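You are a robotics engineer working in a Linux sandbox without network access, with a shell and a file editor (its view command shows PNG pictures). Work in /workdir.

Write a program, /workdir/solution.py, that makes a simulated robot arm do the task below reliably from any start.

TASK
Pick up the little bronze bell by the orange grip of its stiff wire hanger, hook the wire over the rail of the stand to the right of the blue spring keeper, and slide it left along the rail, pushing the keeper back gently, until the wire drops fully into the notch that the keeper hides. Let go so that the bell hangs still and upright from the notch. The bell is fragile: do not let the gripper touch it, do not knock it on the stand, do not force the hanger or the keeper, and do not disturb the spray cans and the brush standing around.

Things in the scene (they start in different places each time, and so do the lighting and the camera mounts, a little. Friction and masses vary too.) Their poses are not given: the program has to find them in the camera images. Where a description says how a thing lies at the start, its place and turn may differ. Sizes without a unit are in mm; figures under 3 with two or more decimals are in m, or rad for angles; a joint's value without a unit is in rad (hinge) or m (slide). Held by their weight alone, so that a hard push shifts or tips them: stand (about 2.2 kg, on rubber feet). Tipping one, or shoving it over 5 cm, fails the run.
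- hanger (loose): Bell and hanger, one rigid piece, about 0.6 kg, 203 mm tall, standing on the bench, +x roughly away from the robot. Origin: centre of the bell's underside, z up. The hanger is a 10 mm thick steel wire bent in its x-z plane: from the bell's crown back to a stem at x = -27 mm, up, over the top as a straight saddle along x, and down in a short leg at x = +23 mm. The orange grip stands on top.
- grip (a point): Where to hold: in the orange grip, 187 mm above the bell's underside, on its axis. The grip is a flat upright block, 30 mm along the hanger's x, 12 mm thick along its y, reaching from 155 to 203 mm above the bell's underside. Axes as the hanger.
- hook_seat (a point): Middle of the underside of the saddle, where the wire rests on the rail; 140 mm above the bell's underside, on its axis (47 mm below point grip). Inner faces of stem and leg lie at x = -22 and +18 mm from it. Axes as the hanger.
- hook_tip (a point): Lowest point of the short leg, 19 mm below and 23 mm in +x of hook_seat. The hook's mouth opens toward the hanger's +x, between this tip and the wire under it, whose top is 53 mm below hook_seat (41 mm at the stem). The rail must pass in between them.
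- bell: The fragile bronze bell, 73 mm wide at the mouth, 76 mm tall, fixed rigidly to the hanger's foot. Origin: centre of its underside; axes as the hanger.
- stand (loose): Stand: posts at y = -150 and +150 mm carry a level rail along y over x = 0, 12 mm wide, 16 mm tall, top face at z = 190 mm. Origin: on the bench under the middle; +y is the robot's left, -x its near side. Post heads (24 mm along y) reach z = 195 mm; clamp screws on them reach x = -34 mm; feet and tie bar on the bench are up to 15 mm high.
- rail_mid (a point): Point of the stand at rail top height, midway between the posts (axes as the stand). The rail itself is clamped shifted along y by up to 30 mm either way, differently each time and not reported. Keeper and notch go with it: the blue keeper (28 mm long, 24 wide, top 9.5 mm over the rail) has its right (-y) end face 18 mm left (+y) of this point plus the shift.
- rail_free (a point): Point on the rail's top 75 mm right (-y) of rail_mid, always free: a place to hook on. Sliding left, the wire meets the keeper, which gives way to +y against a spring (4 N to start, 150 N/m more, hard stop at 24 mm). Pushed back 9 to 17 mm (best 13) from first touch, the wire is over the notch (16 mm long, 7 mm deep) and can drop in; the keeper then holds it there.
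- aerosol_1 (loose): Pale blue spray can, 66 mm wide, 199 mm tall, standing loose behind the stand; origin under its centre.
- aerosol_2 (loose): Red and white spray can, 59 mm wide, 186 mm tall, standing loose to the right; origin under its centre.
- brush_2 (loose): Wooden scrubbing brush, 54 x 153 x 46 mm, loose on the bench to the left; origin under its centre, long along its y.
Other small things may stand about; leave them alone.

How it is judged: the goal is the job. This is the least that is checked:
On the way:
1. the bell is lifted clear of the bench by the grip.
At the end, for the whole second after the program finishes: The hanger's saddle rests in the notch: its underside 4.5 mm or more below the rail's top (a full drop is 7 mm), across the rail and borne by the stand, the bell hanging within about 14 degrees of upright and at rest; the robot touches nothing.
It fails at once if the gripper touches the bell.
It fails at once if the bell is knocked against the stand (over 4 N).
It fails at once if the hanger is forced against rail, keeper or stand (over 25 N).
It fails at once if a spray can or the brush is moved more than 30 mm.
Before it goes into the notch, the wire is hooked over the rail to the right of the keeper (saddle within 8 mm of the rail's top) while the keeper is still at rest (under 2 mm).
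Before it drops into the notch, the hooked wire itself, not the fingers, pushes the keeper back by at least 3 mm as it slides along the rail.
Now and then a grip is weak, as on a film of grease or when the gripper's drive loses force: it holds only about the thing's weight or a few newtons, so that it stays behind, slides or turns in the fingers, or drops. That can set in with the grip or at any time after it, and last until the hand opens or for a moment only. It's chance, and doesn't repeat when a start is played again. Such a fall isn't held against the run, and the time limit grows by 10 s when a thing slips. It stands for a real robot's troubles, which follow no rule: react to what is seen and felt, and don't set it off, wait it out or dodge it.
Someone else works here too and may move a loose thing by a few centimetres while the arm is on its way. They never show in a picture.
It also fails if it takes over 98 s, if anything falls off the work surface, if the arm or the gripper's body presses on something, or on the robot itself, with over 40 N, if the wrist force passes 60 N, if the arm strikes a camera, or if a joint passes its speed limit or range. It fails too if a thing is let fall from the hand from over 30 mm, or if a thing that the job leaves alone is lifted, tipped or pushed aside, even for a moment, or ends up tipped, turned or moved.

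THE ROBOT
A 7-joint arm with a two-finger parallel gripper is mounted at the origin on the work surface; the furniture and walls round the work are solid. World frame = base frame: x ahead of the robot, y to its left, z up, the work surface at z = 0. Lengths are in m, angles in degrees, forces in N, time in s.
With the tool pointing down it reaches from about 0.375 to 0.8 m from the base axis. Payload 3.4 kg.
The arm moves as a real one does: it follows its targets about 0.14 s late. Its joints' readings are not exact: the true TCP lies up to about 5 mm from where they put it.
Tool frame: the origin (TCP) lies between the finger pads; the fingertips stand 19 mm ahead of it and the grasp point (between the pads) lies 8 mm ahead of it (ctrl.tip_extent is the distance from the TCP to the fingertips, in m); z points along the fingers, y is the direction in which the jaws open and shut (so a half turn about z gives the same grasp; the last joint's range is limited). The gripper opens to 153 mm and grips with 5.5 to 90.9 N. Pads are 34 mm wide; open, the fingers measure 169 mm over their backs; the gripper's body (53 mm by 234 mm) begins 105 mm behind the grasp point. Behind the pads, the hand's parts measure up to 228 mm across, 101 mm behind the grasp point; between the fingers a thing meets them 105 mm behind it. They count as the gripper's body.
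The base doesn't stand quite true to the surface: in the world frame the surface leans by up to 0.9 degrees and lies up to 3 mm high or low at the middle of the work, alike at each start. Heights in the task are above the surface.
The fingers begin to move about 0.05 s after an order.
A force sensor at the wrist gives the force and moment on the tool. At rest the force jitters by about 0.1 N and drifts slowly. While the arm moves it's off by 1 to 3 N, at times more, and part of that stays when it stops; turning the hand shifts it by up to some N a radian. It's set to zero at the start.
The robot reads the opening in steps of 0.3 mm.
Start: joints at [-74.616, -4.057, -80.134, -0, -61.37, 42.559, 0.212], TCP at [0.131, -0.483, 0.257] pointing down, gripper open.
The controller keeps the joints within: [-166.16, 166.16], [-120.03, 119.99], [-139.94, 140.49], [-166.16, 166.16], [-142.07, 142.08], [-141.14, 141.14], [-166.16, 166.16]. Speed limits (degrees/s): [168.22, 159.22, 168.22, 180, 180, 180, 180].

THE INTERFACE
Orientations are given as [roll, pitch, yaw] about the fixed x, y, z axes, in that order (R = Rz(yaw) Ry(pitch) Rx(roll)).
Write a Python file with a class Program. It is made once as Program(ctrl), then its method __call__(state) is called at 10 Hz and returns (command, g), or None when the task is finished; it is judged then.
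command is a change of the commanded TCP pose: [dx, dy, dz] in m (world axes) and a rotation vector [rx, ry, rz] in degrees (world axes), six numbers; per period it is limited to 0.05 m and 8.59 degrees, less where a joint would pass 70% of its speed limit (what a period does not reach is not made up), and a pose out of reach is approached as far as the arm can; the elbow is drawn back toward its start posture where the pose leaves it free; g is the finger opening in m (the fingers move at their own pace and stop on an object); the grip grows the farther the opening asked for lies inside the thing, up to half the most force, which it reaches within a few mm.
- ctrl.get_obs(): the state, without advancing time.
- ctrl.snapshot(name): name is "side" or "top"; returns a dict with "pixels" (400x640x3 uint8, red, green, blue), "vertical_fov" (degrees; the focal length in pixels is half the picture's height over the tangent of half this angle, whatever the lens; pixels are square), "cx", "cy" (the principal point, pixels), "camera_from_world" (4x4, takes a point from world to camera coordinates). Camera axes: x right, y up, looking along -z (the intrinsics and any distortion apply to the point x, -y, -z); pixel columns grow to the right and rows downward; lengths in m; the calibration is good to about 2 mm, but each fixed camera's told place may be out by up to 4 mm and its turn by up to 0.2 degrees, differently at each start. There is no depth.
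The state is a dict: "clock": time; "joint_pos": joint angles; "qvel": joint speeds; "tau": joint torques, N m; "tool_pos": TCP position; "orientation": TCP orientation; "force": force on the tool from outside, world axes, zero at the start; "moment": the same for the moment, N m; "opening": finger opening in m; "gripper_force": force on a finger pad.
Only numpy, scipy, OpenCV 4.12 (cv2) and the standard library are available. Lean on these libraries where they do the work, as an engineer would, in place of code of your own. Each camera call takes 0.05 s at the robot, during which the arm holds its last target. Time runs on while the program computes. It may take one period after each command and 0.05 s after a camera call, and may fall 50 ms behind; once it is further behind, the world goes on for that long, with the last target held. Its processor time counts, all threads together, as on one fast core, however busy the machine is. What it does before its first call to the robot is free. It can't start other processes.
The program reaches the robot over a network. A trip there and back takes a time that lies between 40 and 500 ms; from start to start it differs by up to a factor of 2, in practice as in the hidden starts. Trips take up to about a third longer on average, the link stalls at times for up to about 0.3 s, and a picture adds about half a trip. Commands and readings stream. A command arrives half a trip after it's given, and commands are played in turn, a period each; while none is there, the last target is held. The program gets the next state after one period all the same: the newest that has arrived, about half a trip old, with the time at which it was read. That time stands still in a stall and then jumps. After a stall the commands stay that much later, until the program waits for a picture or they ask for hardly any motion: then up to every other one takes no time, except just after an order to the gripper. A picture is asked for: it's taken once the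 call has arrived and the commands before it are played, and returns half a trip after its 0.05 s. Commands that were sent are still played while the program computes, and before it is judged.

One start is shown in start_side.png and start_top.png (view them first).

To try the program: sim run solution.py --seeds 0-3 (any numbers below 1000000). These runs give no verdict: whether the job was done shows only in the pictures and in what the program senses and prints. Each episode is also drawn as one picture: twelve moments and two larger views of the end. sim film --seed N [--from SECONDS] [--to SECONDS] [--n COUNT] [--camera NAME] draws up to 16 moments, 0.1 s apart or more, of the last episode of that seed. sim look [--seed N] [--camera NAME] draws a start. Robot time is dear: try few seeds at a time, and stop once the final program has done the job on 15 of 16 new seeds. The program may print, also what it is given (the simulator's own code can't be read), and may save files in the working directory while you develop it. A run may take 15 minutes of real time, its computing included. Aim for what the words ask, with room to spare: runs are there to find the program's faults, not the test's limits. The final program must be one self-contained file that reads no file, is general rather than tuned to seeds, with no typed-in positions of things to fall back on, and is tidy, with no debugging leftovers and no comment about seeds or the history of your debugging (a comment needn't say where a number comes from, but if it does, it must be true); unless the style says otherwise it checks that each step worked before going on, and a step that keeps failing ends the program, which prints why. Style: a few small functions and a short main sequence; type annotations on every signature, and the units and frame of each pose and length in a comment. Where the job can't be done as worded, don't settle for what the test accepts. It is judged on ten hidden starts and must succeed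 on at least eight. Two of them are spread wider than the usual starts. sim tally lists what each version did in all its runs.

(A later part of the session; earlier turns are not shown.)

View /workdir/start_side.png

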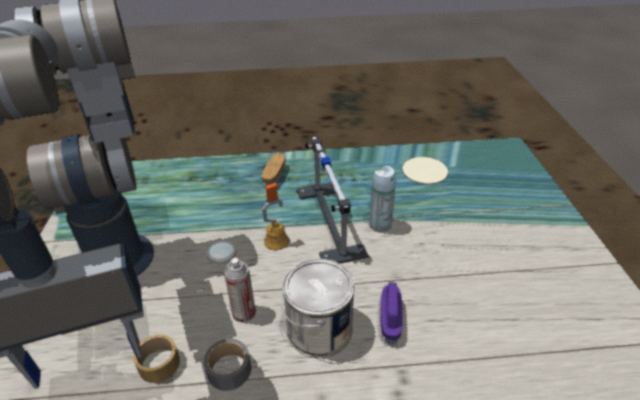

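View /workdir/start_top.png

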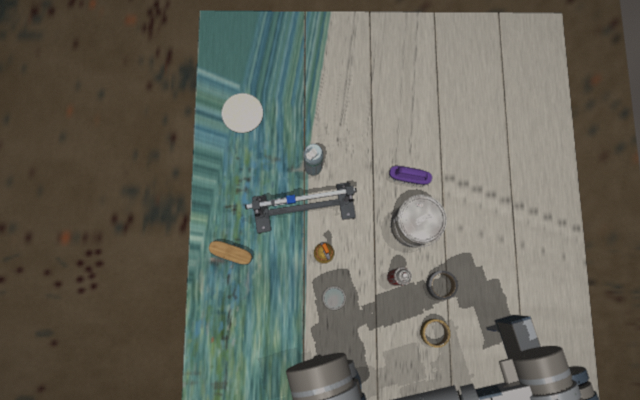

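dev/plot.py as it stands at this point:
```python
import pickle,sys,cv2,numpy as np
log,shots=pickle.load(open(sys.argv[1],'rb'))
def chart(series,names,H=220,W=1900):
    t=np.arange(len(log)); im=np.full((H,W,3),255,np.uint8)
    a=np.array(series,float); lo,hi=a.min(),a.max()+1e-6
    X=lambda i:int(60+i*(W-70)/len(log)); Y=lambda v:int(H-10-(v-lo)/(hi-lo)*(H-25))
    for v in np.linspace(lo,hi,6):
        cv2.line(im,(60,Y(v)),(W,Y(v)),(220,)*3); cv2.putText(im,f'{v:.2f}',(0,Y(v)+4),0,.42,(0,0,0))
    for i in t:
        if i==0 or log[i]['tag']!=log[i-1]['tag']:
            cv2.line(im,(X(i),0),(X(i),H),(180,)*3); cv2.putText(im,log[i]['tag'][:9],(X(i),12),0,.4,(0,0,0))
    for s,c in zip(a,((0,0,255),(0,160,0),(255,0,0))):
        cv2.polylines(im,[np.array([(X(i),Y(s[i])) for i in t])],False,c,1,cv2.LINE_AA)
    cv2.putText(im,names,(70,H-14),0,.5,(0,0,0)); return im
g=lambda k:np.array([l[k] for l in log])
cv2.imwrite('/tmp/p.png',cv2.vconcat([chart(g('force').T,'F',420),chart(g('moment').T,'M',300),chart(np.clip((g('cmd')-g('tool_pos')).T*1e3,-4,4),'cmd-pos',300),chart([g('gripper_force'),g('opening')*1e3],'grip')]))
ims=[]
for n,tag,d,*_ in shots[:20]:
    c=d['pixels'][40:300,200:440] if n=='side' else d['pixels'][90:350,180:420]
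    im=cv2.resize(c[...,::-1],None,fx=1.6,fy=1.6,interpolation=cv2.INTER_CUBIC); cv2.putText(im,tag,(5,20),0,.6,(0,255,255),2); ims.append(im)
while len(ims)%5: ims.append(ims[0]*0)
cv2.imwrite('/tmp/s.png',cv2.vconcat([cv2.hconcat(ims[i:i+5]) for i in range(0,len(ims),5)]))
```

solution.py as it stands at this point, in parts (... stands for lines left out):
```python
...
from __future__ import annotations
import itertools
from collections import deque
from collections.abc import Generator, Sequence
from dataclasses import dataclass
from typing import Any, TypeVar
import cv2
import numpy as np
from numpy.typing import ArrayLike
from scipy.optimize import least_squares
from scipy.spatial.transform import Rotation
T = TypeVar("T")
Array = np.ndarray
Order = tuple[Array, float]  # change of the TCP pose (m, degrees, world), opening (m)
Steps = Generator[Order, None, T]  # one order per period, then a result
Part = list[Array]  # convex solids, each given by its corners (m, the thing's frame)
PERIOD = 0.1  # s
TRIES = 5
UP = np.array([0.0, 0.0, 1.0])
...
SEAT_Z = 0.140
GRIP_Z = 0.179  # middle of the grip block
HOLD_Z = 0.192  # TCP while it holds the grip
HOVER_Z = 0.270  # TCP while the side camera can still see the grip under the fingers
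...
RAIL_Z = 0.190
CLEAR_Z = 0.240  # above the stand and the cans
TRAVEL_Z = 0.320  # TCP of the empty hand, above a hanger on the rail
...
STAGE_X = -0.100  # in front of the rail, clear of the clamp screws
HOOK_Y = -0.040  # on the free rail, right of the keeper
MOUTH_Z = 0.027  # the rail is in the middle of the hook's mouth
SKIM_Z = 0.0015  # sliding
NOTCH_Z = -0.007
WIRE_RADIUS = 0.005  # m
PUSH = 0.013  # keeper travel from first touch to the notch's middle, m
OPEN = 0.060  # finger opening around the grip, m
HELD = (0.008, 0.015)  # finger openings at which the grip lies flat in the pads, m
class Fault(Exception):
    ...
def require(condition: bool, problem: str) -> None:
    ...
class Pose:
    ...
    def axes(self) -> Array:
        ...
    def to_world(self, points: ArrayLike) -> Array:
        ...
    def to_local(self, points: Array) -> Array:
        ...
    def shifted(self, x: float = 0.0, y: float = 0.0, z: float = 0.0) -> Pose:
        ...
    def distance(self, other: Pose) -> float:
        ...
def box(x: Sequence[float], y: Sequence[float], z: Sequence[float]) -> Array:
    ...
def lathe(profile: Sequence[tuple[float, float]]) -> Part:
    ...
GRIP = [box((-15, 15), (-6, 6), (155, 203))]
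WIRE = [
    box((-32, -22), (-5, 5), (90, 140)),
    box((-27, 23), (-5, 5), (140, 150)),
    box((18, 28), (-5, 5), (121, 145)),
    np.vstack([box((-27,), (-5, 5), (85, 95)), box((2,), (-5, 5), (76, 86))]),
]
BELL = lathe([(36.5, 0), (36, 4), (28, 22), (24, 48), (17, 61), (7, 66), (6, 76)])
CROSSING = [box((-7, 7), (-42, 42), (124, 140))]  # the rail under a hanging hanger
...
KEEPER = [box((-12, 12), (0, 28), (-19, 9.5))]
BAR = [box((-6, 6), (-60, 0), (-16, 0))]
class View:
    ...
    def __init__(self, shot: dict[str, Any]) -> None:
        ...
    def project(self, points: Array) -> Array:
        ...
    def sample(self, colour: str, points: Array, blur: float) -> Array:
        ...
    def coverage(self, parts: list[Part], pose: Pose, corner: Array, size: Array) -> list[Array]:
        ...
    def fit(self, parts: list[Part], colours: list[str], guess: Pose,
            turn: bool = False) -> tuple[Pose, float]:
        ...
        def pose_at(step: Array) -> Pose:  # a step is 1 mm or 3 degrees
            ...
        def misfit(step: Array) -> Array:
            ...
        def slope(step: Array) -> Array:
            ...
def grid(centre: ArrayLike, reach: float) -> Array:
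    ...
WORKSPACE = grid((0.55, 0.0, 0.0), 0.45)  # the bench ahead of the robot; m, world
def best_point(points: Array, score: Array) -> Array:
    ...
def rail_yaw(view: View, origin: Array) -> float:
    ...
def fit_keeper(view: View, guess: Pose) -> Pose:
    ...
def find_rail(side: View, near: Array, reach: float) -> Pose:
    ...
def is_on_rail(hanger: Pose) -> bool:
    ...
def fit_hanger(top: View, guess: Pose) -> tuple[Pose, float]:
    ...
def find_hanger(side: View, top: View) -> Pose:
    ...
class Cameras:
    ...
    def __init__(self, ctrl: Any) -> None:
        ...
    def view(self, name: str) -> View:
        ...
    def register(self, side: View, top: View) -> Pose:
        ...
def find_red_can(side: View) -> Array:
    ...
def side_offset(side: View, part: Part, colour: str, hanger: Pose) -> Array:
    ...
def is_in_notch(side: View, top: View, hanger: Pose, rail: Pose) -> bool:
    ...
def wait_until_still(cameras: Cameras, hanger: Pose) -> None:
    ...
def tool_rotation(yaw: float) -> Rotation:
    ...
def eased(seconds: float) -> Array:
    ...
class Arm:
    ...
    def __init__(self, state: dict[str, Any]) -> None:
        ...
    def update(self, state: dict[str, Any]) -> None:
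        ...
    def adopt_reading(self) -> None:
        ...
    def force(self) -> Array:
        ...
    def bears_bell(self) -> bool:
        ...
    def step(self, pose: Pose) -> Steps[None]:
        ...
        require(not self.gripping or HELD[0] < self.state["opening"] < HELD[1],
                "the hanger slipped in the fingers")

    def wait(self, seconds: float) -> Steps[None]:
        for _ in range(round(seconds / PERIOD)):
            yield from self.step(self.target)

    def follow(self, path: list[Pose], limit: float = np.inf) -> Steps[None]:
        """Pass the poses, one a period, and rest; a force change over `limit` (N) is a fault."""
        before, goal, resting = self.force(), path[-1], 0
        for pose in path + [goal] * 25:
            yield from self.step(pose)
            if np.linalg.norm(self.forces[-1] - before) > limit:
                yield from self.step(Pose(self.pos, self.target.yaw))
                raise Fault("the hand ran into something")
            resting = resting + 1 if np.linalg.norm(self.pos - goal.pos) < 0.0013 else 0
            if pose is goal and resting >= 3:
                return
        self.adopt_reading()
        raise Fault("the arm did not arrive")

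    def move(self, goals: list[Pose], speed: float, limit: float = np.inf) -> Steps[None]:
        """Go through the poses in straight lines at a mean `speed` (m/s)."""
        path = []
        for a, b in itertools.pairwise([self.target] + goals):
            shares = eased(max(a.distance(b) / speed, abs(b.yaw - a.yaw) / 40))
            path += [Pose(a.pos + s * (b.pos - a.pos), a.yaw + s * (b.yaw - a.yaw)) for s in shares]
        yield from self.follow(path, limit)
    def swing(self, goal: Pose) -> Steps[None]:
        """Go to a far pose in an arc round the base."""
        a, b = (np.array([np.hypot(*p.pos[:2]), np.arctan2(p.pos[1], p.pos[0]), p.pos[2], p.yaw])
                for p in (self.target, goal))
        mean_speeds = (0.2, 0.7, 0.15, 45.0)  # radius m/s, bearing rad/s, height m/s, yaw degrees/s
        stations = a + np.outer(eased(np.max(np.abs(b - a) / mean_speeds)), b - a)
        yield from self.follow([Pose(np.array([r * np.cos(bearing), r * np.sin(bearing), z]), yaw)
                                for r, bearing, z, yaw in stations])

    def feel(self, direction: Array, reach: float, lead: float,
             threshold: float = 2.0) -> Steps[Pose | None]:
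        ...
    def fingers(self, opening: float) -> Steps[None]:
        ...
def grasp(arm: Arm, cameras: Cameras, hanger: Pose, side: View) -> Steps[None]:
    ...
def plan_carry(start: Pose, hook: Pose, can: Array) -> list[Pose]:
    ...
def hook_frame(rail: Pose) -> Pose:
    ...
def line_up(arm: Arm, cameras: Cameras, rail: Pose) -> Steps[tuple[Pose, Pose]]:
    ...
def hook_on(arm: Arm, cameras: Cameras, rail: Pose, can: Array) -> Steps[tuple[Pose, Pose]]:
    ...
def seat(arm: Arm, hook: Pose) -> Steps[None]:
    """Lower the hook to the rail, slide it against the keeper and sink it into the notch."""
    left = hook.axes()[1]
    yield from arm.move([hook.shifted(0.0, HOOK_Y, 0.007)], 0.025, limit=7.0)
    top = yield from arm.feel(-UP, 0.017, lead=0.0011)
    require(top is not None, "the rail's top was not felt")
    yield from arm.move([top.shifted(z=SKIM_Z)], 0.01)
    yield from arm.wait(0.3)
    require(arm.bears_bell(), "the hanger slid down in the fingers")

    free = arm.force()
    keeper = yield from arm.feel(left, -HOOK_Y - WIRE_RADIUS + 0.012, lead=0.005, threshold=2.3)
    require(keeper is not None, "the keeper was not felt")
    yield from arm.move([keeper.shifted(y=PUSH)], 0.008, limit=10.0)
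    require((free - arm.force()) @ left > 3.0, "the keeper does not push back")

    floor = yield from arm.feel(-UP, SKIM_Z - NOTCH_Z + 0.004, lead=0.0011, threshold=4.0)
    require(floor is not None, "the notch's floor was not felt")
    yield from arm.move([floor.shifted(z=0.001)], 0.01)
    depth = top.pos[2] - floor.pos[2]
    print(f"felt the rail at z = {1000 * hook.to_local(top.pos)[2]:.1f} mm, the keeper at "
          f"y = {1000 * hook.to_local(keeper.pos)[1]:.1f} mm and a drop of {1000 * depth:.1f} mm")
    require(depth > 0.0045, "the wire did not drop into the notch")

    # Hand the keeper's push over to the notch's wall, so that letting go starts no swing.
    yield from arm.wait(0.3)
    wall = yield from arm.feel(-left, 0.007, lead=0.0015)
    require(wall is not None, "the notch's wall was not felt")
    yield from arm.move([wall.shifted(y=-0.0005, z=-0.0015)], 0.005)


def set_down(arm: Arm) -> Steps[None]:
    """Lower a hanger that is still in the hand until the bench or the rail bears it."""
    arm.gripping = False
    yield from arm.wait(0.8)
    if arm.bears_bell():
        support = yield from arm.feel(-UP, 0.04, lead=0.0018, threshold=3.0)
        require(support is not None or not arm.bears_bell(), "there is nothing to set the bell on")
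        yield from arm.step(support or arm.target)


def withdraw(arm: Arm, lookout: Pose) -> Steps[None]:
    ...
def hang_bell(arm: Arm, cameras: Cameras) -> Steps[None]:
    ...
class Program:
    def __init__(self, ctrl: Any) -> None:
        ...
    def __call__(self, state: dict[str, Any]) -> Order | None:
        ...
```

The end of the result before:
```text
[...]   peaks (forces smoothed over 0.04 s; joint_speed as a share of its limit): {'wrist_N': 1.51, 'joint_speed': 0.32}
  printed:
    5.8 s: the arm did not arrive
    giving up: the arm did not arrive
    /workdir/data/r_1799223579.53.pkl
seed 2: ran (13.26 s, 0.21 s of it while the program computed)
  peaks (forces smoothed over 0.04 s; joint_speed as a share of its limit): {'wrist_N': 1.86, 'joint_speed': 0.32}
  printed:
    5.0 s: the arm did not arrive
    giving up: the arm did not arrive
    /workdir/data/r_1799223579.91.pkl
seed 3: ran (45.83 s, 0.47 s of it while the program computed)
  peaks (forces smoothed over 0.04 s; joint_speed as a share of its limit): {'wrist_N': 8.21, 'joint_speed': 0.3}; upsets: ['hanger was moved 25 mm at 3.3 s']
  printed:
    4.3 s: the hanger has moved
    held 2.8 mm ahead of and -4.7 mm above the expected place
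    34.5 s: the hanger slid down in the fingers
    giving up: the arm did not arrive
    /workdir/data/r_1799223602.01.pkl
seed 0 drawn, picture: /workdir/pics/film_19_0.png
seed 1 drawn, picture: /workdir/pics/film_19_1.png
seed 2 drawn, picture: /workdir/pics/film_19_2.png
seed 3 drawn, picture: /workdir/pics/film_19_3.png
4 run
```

```bash
cd /workdir; python3 dev/plot.py data/r_1799223599.05.pkl;  python3 - <<'E'
import pickle,numpy as np
np.set_printoptions(precision=2,suppress=True,linewidth=170)
log,shots=pickle.load(open('data/r_1799223579.53.pkl','rb'))
for l in log[::4]: print(l['tag'],f"{l['clock']:.2f}",l['cmd']*1e3,(l['cmd']-l['tool_pos'])*1e3,l['orientation'],l['joint_pos'])
log,shots=pickle.load(open('data/r_1799223599.05.pkl','rb'))
for l in log[135:215:2]: print(l['tag'],f"{l['clock']:.2f}",l['cmd']*1e3,(l['cmd']-l['tool_pos'])*1e3,l['force'])
E
```

View /tmp/p.png

```text
gras.swin 0.00 [ 135.09 -481.44  256.89] [4.34 0.71 0.07] [180.    -0.09 105.17] [-74.62  -4.04 -80.19   0.   -61.38  42.56   0.21]
gras.swin 1.40 [ 225.14 -457.58  258.41] [94.36 24.6   1.57] [180.    -0.08 105.18] [-74.61  -4.04 -80.18   0.   -61.38  42.56   0.21]
gras.swin 1.79 [ 380.65 -366.94  261.29] [202.26 105.74   3.01] [179.99   0.12 110.13] [-69.12  -3.34 -79.42   0.   -60.99  42.81   0.76]
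gras.swin 2.17 [ 515.93 -192.99  264.69] [211.22 227.96   4.29] [179.99   0.13 123.89] [-53.9   -0.96 -77.06   0.   -59.89  43.88   2.21]
gras.swin 2.62 [570.89   7.76 267.78] [104.31 280.57   4.03] [179.99   0.13 146.63] [-30.12   2.47 -73.53   0.   -58.31  45.55   3.25]
gras.swin 3.02 [565.82 142.89 269.72] [ 22.01 233.12   2.99] [179.98   0.13 166.99] [ -9.23   4.27 -71.5    0.01 -57.49  46.61   3.78]
gras.swin 3.40 [562.41 162.51 270.  ] [ 8.82 92.05  0.89] [ 179.98    0.12 -178.34] [  7.44   5.43 -70.14   0.01 -56.96  47.35   5.78]
gras.swin 3.80 [562.41 162.51 270.  ] [17.6  28.8  -0.07] [ 179.98    0.09 -172.71] [ 13.97   5.95 -69.53   0.01 -56.71  47.72   6.69]
gras.swin 4.21 [562.41 162.51 270.  ] [17.36 29.95 -0.14] [ 180.      0.08 -172.85] [ 13.87   5.95 -69.52  -0.01 -56.69  47.76   6.71]
gras.swin 4.60 [562.41 162.51 270.  ] [17.46 29.27 -0.13] [-180.      0.08 -172.78] [ 13.94   5.96 -69.52  -0.01 -56.67  47.77   6.71]
gras.swin 5.01 [562.41 162.51 270.  ] [17.46 29.09 -0.16] [ 180.      0.08 -172.77] [ 13.95   5.96 -69.52  -0.01 -56.67  47.77   6.72]
gras.swin 5.42 [562.41 162.51 270.  ] [17.51 29.09 -0.11] [-180.      0.07 -172.75] [ 13.96   5.96 -69.52  -0.01 -56.66  47.78   6.71]
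set_.wait 5.80 [544.97 133.37 270.13] [0. 0. 0.] [-179.99    0.08 -172.76] [ 13.96   5.96 -69.52  -0.02 -56.66  47.78   6.71]
set_.wait 6.20 [544.97 133.37 270.13] [-0.01  0.02 -0.05] [-179.99    0.08 -172.76] [ 13.95   5.96 -69.52  -0.02 -56.65  47.79   6.71]
with.move 6.62 [544.97 133.37 275.32] [0.08 0.01 5.17] [-179.99    0.   -172.76] [ 13.95   6.04 -69.44  -0.01 -56.64  47.88   6.71]
with.move 7.02 [544.97 133.37 320.  ] [ 0.12  0.05 49.83] [-179.98   -0.01 -172.76] [ 13.95   6.04 -69.43  -0.02 -56.64  47.9    6.71]
with.move 7.41 [544.97 133.37 320.  ] [-1.24 -0.43 11.97] [ 179.97    0.23 -172.75] [ 13.95   6.61 -64.69  -0.   -56.84  51.64   6.7 ]
with.move 7.81 [544.97 133.37 320.  ] [0.71 0.05 1.16] [-179.99   -0.13 -172.75] [ 13.95   6.91 -63.17   0.01 -56.89  53.16   6.7 ]
with.move 8.20 [544.97 133.37 320.  ] [0.41 0.06 0.52] [-180.     -0.08 -172.76] [ 13.94   6.91 -63.1    0.01 -56.86  53.2    6.7 ]
with.swin 8.61 [552.38  64.36 320.  ] [  7.51 -69.04   0.15] [ 179.99   -0.02 -172.76] [ 13.94   6.9  -63.09   0.01 -56.8   53.23   6.7 ]
with.swin 9.00 [ 534.02 -103.25  320.  ] [ -14.67 -212.84   -0.54] [ 179.97    0.03 -175.03] [ 11.47   6.58 -63.35   0.02 -56.86  53.18   6.5 ]
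with.swin 9.42 [ 440.93 -291.01  320.  ] [-107.79 -261.31   -0.27] [179.97   0.02 171.62] [ -2.93   4.93 -64.95   0.03 -57.67  52.43   5.46]
with.swin 9.77 [ 292.83 -421.43  320.  ] [-208.2  -228.53   -0.25] [179.98   0.03 154.6 ] [-20.88   2.84 -66.91   0.02 -58.71  51.51   4.53]
with.swin 10.21 [ 166.07 -474.19  320.  ] [-199.15 -109.59   -0.25] [179.98   0.02 131.42] [-44.76  -0.55 -69.98   0.02 -60.43  50.11   3.83]
with.swin 10.60 [ 130.76 -482.15  320.  ] [-90.95 -35.34  -0.38] [179.98   0.02 114.24] [-63.41  -3.33 -72.4    0.02 -61.85  49.06   2.36]
with.swin 11.02 [ 130.76 -482.15  320.  ] [ -9.54 -12.64  -0.35] [179.98   0.01 105.33] [-73.17  -4.72 -73.59   0.02 -62.6   48.52   1.51]
with.swin 11.40 [ 130.76 -482.15  320.  ] [ -8.49 -12.6   -0.18] [179.98   0.01 105.25] [-73.29  -4.75 -73.62   0.02 -62.68  48.44   1.47]
with.swin 11.82 [ 130.76 -482.15  320.  ] [ -8.11 -12.52  -0.18] [179.99   0.02 105.22] [-73.32  -4.75 -73.61   0.01 -62.7   48.41   1.47]
with.swin 12.19 [ 130.76 -482.15  320.  ] [ -7.74 -12.44  -0.05] [179.99   0.01 105.18] [-73.36  -4.74 -73.61   0.01 -62.72  48.4    1.47]
with.swin 12.62 [ 130.76 -482.15  320.  ] [ -7.75 -12.49   0.14] [179.99  -0.02 105.18] [-73.36  -4.72 -73.62   0.01 -62.73  48.39   1.47]
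with.swin 13.01 [ 130.76 -482.15  320.  ] [ -7.7  -12.49   0.15] [180.    -0.02 105.17] [-73.36  -4.72 -73.61   0.   -62.74  48.38   1.47]
hook.move 16.07 [674.41 102.37 274.3 ] [ 7.68 -1.09 -0.51] [-0.68 -0.97 -5.09]
hook.move 16.27 [674.41 102.37 274.3 ] [ 0.68  0.19 -0.48] [-0.99 -0.8  -5.12]
seat.move 16.40 [674.41 102.37 273.61] [ 0.14  0.35 -1.17] [-1.85 -0.65 -5.03]
seat.move 16.68 [674.41 102.37 269.11] [-0.02  0.31 -5.71] [-1.49 -0.43 -5.03]
seat.move 16.88 [674.41 102.37 262.64] [ -0.05   0.3  -12.26] [-1.44 -0.33 -5.13]
seat.move 17.08 [674.41 102.37 256.82] [ -0.01   0.35 -17.85] [-1.21 -0.6  -4.56]
seat.move 17.24 [674.41 102.37 254.3 ] [  0.18   0.32 -18.12] [-1.25 -0.69 -4.7 ]
seat.move 17.48 [674.41 102.37 254.3 ] [  0.18   0.34 -10.93] [-1.01 -0.09 -5.68]
seat.move 17.68 [674.41 102.37 254.3 ] [ 0.16  0.33 -4.73] [-1.88 -0.13 -5.48]
seat.move 17.87 [674.41 102.37 254.3 ] [ 0.19  0.34 -1.07] [-1.36 -0.22 -5.33]
seat.feel 18.07 [674.41 102.37 254.02] [-0.12  0.41 -1.  ] [-1.37 -0.14 -4.86]
seat.feel 18.25 [674.41 102.37 253.47] [-0.16  0.39 -1.54] [-1.46 -0.47 -4.93]
seat.feel 18.47 [674.41 102.37 253.18] [-0.19  0.36 -1.82] [-1.28 -0.49 -5.26]
seat.feel 18.68 [674.41 102.37 253.07] [-0.11  0.39 -1.82] [-1.25 -0.39 -5.  ]
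seat.feel 18.87 [674.41 102.37 252.52] [-0.03  0.38 -1.75] [-1.38 -0.26 -5.16]
seat.feel 19.06 [674.41 102.37 251.97] [ 0.01  0.38 -1.81] [-1.47 -0.61 -4.95]
seat.feel 19.24 [674.41 102.37 251.94] [-0.01  0.38 -1.82] [-1.49 -0.38 -5.05]
seat.feel 19.48 [674.41 102.37 251.57] [-0.11  0.32 -1.8 ] [-1.42 -0.59 -5.41]
seat.feel 19.66 [674.41 102.37 251.02] [-0.06  0.38 -1.71] [-1.38 -0.13 -5.03]
seat.feel 19.87 [674.41 102.37 250.74] [-0.09  0.4  -1.82] [-1.27 -0.7  -4.96]
seat.feel 20.07 [674.41 102.37 250.62] [-0.16  0.4  -1.82] [-1.17 -0.34 -5.02]
seat.feel 20.27 [674.41 102.37 250.07] [-0.1   0.39 -1.74] [-1.26 -0.63 -5.1 ]
seat.feel 20.48 [674.41 102.37 249.55] [-0.07  0.39 -1.81] [-1.29 -0.46 -5.13]
seat.feel 20.65 [674.41 102.37 249.48] [-0.1   0.36 -1.82] [-1.2  -0.41 -5.02]
seat.feel 20.85 [674.41 102.37 249.23] [-0.19  0.36 -1.8 ] [-1.29 -0.61 -4.79]
seat.feel 21.06 [674.41 102.37 248.68] [-0.17  0.38 -1.82] [-1.51 -0.61 -2.6 ]
seat.feel 21.27 [674.41 102.37 248.66] [-0.17  0.37 -1.82] [-1.93 -0.44 -1.62]
seat.move 21.48 [674.41 102.37 250.6 ] [-0.22  0.34  0.2 ] [-2.47 -0.55  0.96]
seat.wait 21.66 [674.41 102.37 251.28] [-0.39  0.33  1.04] [-2.39 -1.31  4.43]
seat.wait 21.88 [674.41 102.37 251.28] [-0.53  0.38  1.16] [-2.   -2.02  5.74]
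set_.wait 22.07 [674.41 102.37 251.28] [-0.55  0.33  0.92] [-1.22 -0.86 -2.85]
set_.wait 22.15 [674.41 102.37 251.28] [-0.2   0.38  0.68] [-1.46 -0.24 -5.41]
set_.wait 22.47 [674.41 102.37 251.28] [-0.05  0.4  -0.39] [-1.44 -0.33 -5.31]
set_.wait 22.68 [674.41 102.37 251.28] [-0.03  0.37 -0.53] [-1.16 -0.31 -5.21]
set_.feel 22.82 [674.41 102.37 250.38] [-0.    0.39 -1.45] [-1.09 -0.06 -5.42]
set_.feel 23.07 [674.41 102.37 249.54] [-0.02  0.39 -2.35] [-1.5  -0.38 -5.17]
set_.feel 23.26 [674.41 102.37 249.51] [-0.04  0.38 -2.35] [-1.23 -0.36 -5.19]
set_.feel 23.48 [674.41 102.37 249.47] [-0.02  0.42 -2.35] [-1.06 -0.29 -5.09]
set_.feel 23.68 [674.41 102.37 248.58] [ 0.08  0.41 -1.98] [-1.9  -0.42 -4.93]
set_.step 23.88 [674.41 102.37 249.84] [ 0.07  0.44 -0.38] [-2.12 -0.6   1.93]
```

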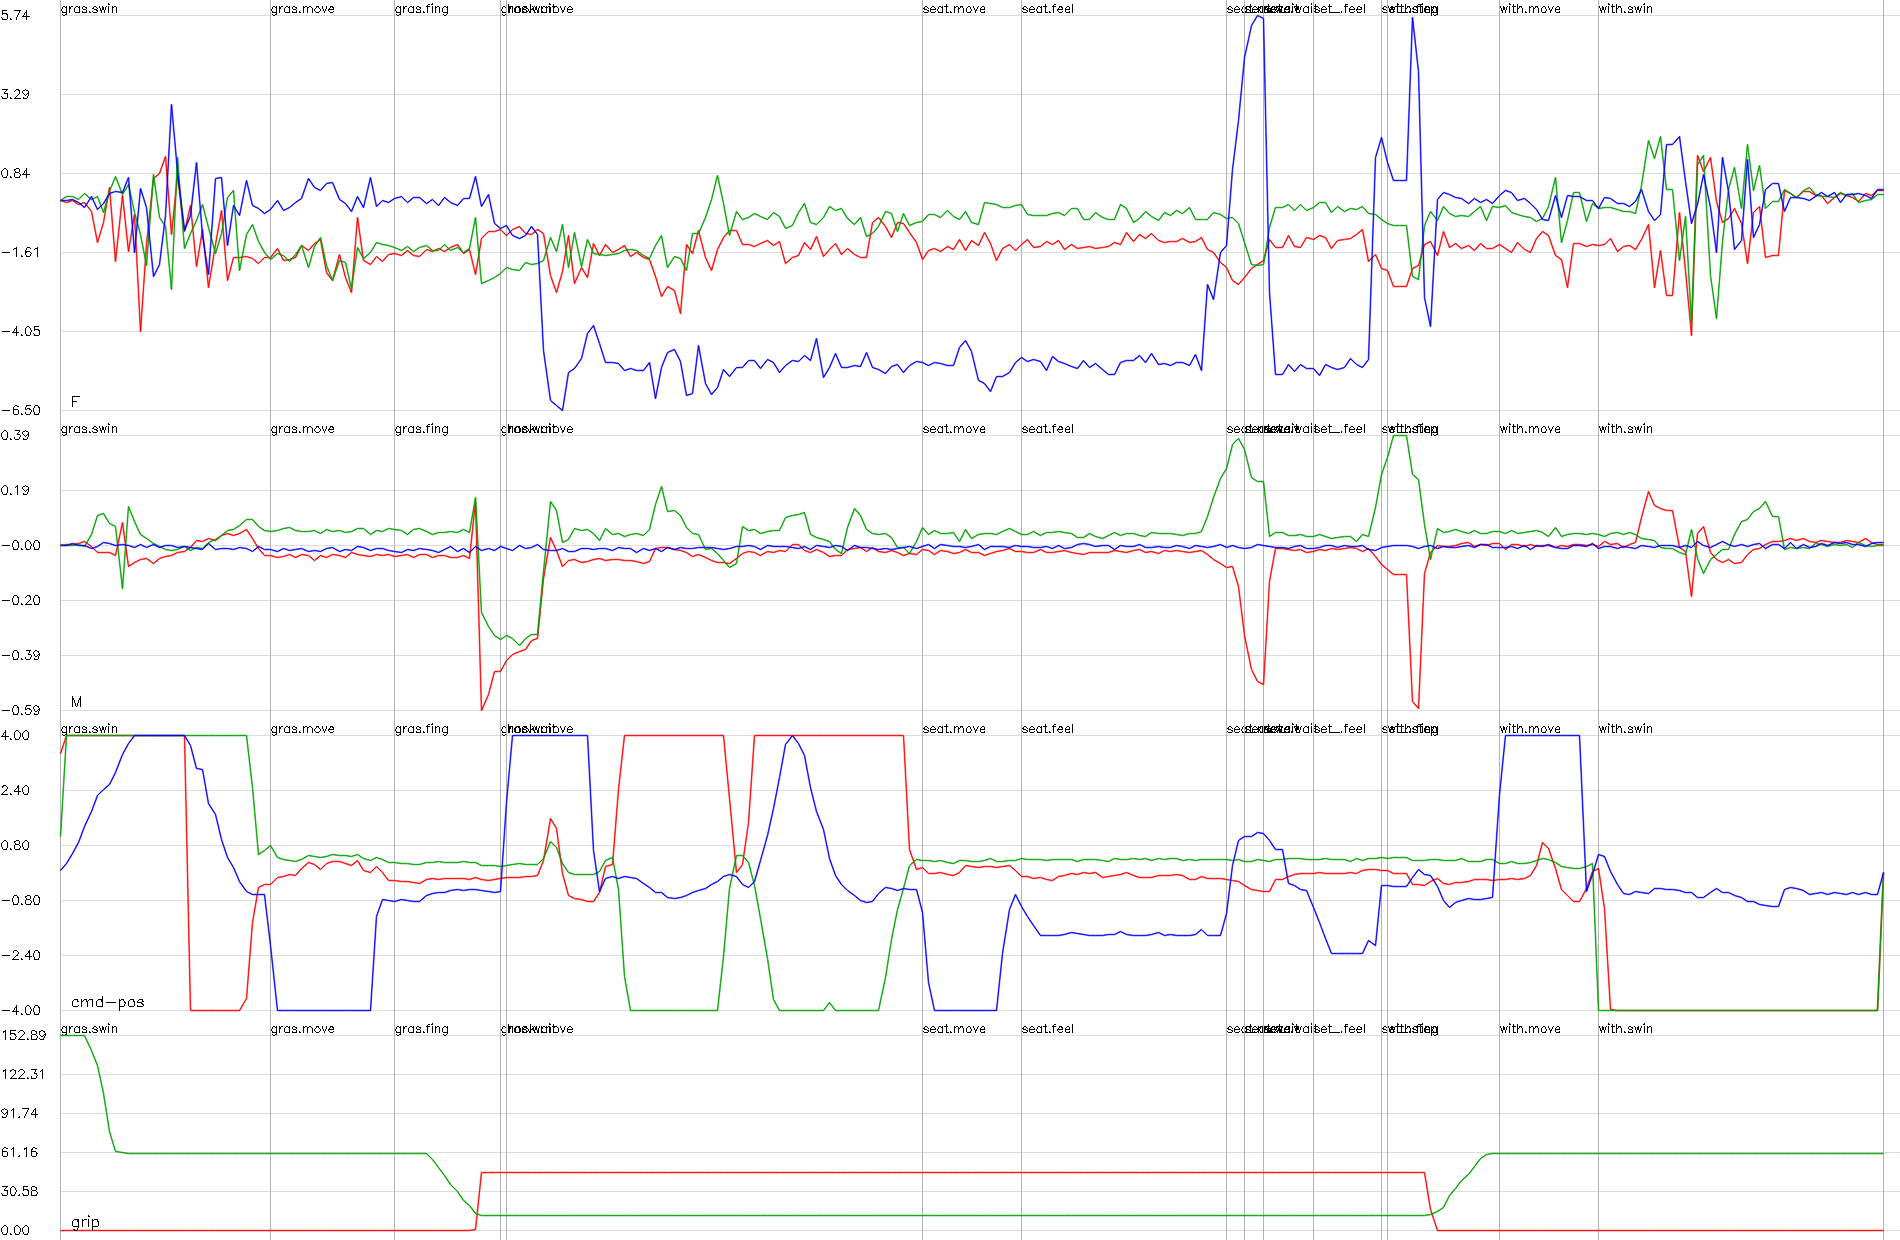

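```bash
cd /workdir; cat > dev/held.py <<'E'
import sys,pickle,time,numpy as np
sys.path.insert(0,'/workdir')
from solution import *
np.set_printoptions(precision=1,suppress=True)
row=[]
for f,i in (('data/e_1799223176.58.pkl',6),('data/e_1799223181.05.pkl',6),('data/r_1799223599.05.pkl',3),('data/r_1799223602.01.pkl',6)):
    log,sh=pickle.load(open(f,'rb')); c=Cameras(None)
    def V(i): v=View(sh[i][2]); v.eye+=c.shift[sh[i][0]]; return v
    r=c.register(V(0),V(1)); print(c.shift['side']*1e3)
    v=V(i); h=Pose(sh[i][3],sh[i][4]).shifted(z=-.192); Z=9
    o=np.round(v.project(h.pos+[0,0,.12])).astype(int)-[26,50]
    im=cv2.resize(v and sh[i][2]['pixels'][o[1]:o[1]+100,o[0]:o[0]+52,::-1],None,fx=Z,fy=Z,interpolation=cv2.INTER_CUBIC)
    im=cv2.convertScaleAbs(im,alpha=1.5)
    for so in GRIP+WIRE+BELL+[box((-17,17),(-14,-6),(173,250))]: cv2.polylines(im,[cv2.convexHull(((v.project(h.to_world(so))-o+.5)*Z).astype(np.int32))],True,(0,255,0),1)
    row.append(im)
cv2.imwrite('/tmp/z.png',cv2.hconcat(row))
log,sh=pickle.load(open('data/r_1799223602.01.pkl','rb'))
for l in log:
    if l['tag']=='seat.feel' and l['force'][2]>-4: print(l['cmd']*1e3,l['tool_pos']*1e3,l['force'])
E
python3 dev/held.py
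```

View /tmp/z.png

```text
[-0.7 -9.4  0. ]
[ 3. -5.  0.]
[ 3.  -5.7  0. ]
[-0.9 -3.9  0. ]
```

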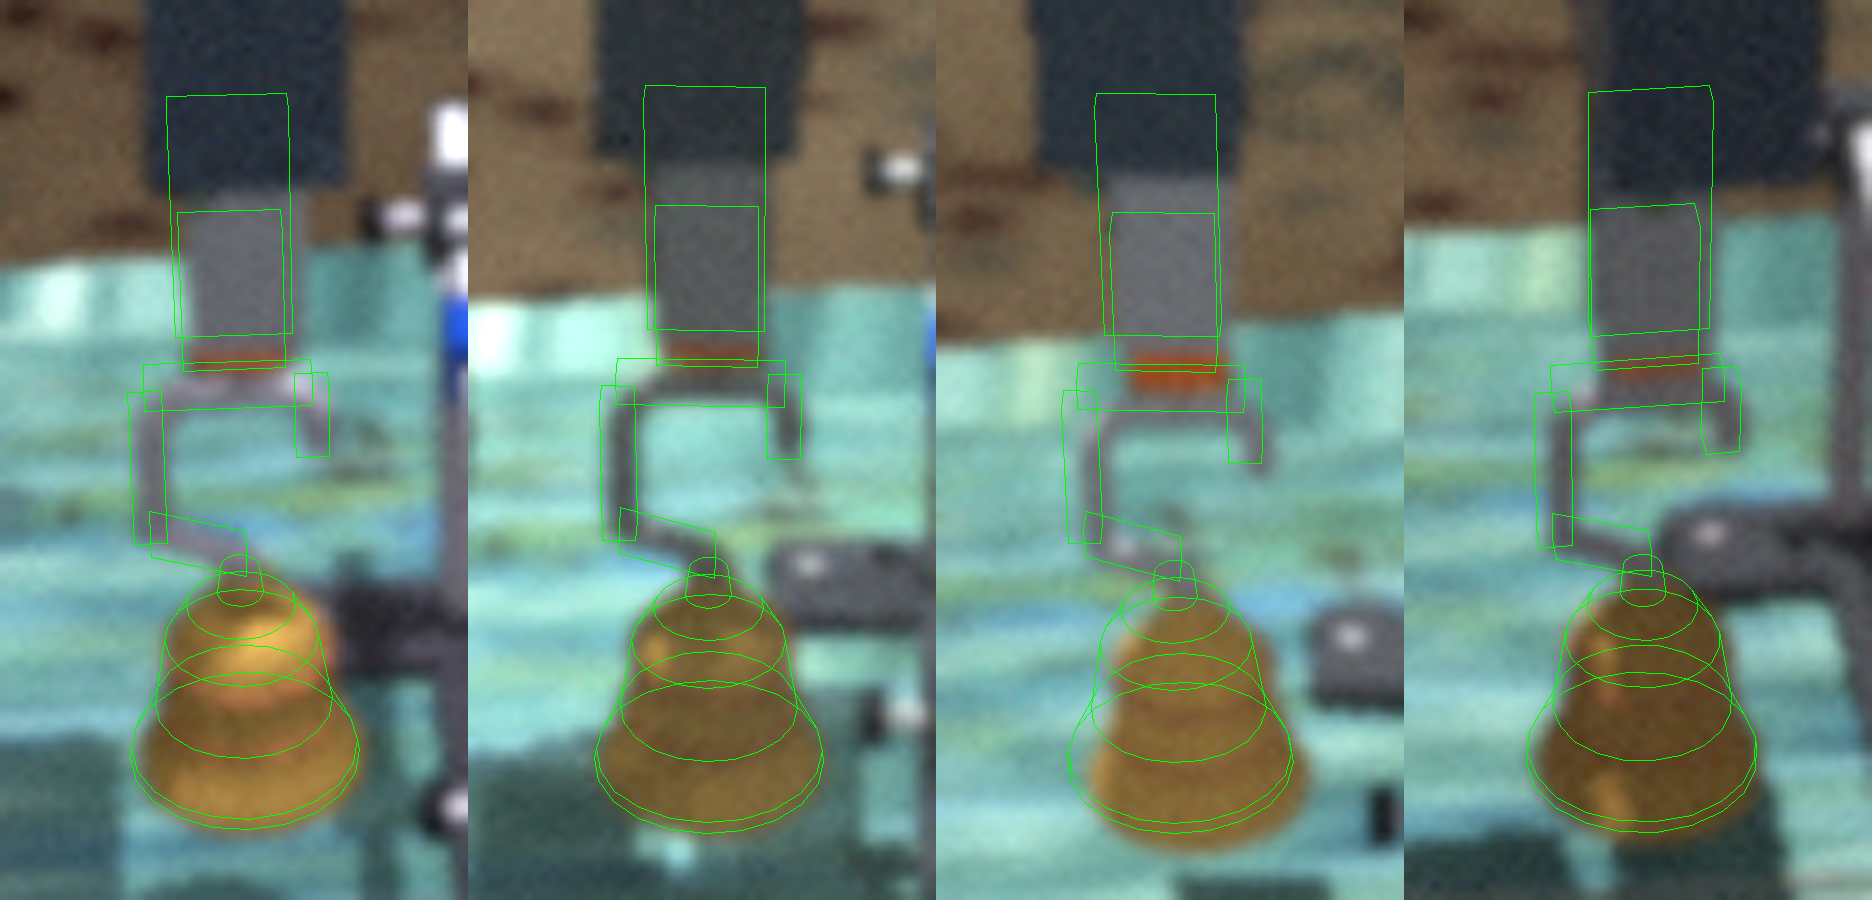

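```bash
cd /workdir; python3 - <<'E'
import pickle,numpy as np
np.set_printoptions(precision=2,suppress=True,linewidth=170)
log,sh=pickle.load(open('data/r_1799223602.01.pkl','rb'))
for l in log:
    if 33<l['clock']<35.5: print(l['tag'],l['cmd']*1e3,l['tool_pos']*1e3,l['force'])
s=open('solution.py').read()
def rep(a,b):
    global s
    assert s.count(a)==1,a
    s=s.replace(a,b)
a=s.index('    def follow('); b=s.index('    def move(')
s=s[:a]+'''    def follow(self, path: list[Pose], limit: float = np.inf) -> Steps[None]:
        """Pass the poses, one a period, and rest; a force change over `limit` (N) is a fault."""
        before, goal, sent_at = self.force(), path[-1], np.inf
        for pose in path + [goal] * 35:
            yield from self.step(pose)
            if np.linalg.norm(self.forces[-1] - before) > limit:
                yield from self.step(Pose(self.pos, self.target.yaw))
                raise Fault("the hand ran into something")
            if pose is goal:
                sent_at = min(sent_at, self.state["clock"])
            if self.state["clock"] > sent_at + LAG and np.linalg.norm(self.pos - goal.pos) < 0.002:
                return
        self.adopt_reading()
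        raise Fault("the arm did not arrive")

'''+s[b:]
rep('TRIES = 5\n','LAG = 0.9  # until an order shows in the readings, s\nTRIES = 5\n')
rep('''        mean_speeds = (0.2, 0.7, 0.15, 45.0)  # radius m/s, bearing rad/s, height m/s, yaw degrees/s
''','''        # Mean speeds: radius m/s, bearing rad/s, height m/s, yaw degrees/s.
        mean_speeds = (0.12, 0.29 / max(a[0], b[0]), 0.10, 45.0)
''')
rep('''    yield from arm.wait(0.3)
    require(arm.bears_bell(), "the hanger slid''','''    yield from arm.wait(0.3)
    require(arm.bears_bell(), "the hanger slid''')
rep("yield from arm.wait(0.8)","yield from arm.wait(LAG)")
open('solution.py','w').write(s)
E
cat solution.py dev/logwrap.py > dev/logged.py; sim run dev/logged.py --seeds 0-3
```

```text
seat.feel [663.53  68.72 242.1 ] [663.67  68.29 243.99] [-0.47 -0.1  -7.26]
seat.feel [663.53  68.72 241.83] [663.61  68.31 243.6 ] [-0.43  0.07 -7.01]
seat.feel [663.53  68.72 241.55] [663.55  68.28 243.34] [-0.23  0.19 -7.19]
seat.feel [663.53  68.72 241.28] [663.52  68.29 243.11] [-0.25  0.02 -7.14]
seat.feel [663.53  68.72 241.18] [663.56  68.32 243.07] [-0.23 -0.   -7.22]
seat.feel [663.53  68.72 241.23] [663.62  68.34 243.11] [-0.32 -0.06 -6.94]
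seat.feel [663.53  68.72 241.04] [663.67  68.28 242.93] [-0.37  0.33 -7.17]
seat.feel [663.53  68.72 240.77] [663.59  68.33 242.63] [-0.08  0.06 -6.94]
seat.feel [663.53  68.72 240.65] [663.65  68.32 242.54] [-0.6   0.11 -4.5 ]
seat.move [663.53  68.72 241.33] [663.61  68.33 242.44] [-0.95 -0.17 -2.87]
seat.move [663.53  68.72 242.61] [663.67  68.28 242.46] [-1.29 -0.22 -1.17]
seat.move [663.53  68.72 243.29] [663.67  68.27 242.41] [-1.54 -0.23 -0.81]
seat.wait [663.53  68.72 243.29] [663.69  68.3  242.36] [-1.84 -0.25  1.59]
seat.wait [663.53  68.72 243.29] [663.71  68.3  242.26] [-2.25 -0.26  4.88]
seat.wait [663.53  68.72 243.29] [663.71  68.29 242.31] [-2.62 -0.41  5.73]
set_.wait [663.53  68.72 243.29] [663.72  68.31 242.25] [-2.05 -0.07  4.38]
set_.wait [663.53  68.72 243.29] [663.79  68.36 242.53] [-0.39  0.14 -6.24]
set_.wait [663.53  68.72 243.29] [663.54  68.26 242.87] [-0.39 -0.11 -7.5 ]
set_.wait [663.53  68.72 243.29] [663.46  68.35 243.27] [-0.21  0.23 -7.19]
set_.wait [663.53  68.72 243.29] [663.55  68.29 243.55] [-0.19  0.01 -7.  ]
set_.wait [663.53  68.72 243.29] [663.51  68.3  243.72] [-0.26 -0.01 -7.39]
set_.wait [663.53  68.72 243.29] [663.52  68.3  243.78] [-0.21 -0.11 -7.31]
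set_.wait [663.53  68.72 243.29] [663.52  68.29 243.83] [-0.26 -0.18 -7.37]
set_.feel [663.53  68.72 242.84] [663.52  68.32 243.9 ] [-0.22  0.16 -7.18]
set_.feel [663.53  68.72 242.39] [663.55  68.34 243.94] [-0.2   0.06 -7.21]
seed 0: ran (59.98 s, 0.38 s of it while the program computed)
  peaks (forces smoothed over 0.04 s; joint_speed as a share of its limit): {'wrist_N': 8.97, 'joint_speed': 0.3}
  printed:
    held 1.0 mm ahead of and -2.2 mm above the expected place
    felt the rail at z = -0.1 mm, the keeper at y = -4.1 mm and a drop of 5.8 mm
    seen hanging at (2.4, 5.6, -6.6) mm on the rail, the keeper 12.9 mm back
    done: the bell hangs still in the notch
    /workdir/data/r_1799223713.22.pkl
seed 1: ran (59.87 s, 0.4 s of it while the program computed)
  peaks (forces smoothed over 0.04 s; joint_speed as a share of its limit): {'wrist_N': 9.3, 'joint_speed': 0.25}
  printed:
    held 0.7 mm ahead of and 3.7 mm above the expected place
    felt the rail at z = 3.1 mm, the keeper at y = -8.9 mm and a drop of 5.9 mm
    seen hanging at (1.1, 6.2, -5.3) mm on the rail, the keeper 12.1 mm back
    done: the bell hangs still in the notch
    /workdir/data/r_1799223710.34.pkl
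seed 2: stopped at 98.01 s: out of time (98.01 s, 0.42 s of it while the program computed)
  peaks (forces smoothed over 0.04 s; joint_speed as a share of its limit): {'wrist_N': 14.77, 'joint_speed': 0.25}; upsets: ['hanger was moved 19 mm at 5.7 s']
  printed:
    held 20.2 mm ahead of and 3.3 mm above the expected place
    25.7 s: the hanger has shifted in the fingers
    held 1.3 mm ahead of and 3.5 mm above the expected place
    felt the rail at z = -0.4 mm, the keeper at y = -6.3 mm and a drop of 5.8 mm
seed 3: ran (75.16 s, 0.57 s of it while the program computed)
  peaks (forces smoothed over 0.04 s; joint_speed as a share of its limit): {'wrist_N': 10.47, 'joint_speed': 0.29}; upsets: ['hanger was moved 25 mm at 3.3 s']
  printed:
    4.6 s: the hanger has moved
    held 3.1 mm ahead of and -4.6 mm above the expected place
    felt the rail at z = -3.4 mm, the keeper at y = -0.5 mm and a drop of 5.9 mm
    seen hanging at (0.4, 6.1, -6.9) mm on the rail, the keeper 12.4 mm back
    done: the bell hangs still in the notch
    /workdir/data/r_1799223721.27.pkl
seed 0 drawn, picture: /workdir/pics/film_23_0.png
seed 1 drawn, picture: /workdir/pics/film_23_1.png
seed 2 drawn, picture: /workdir/pics/film_23_2.png
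seed 3 drawn, picture: /workdir/pics/film_23_3.png
4 run
```

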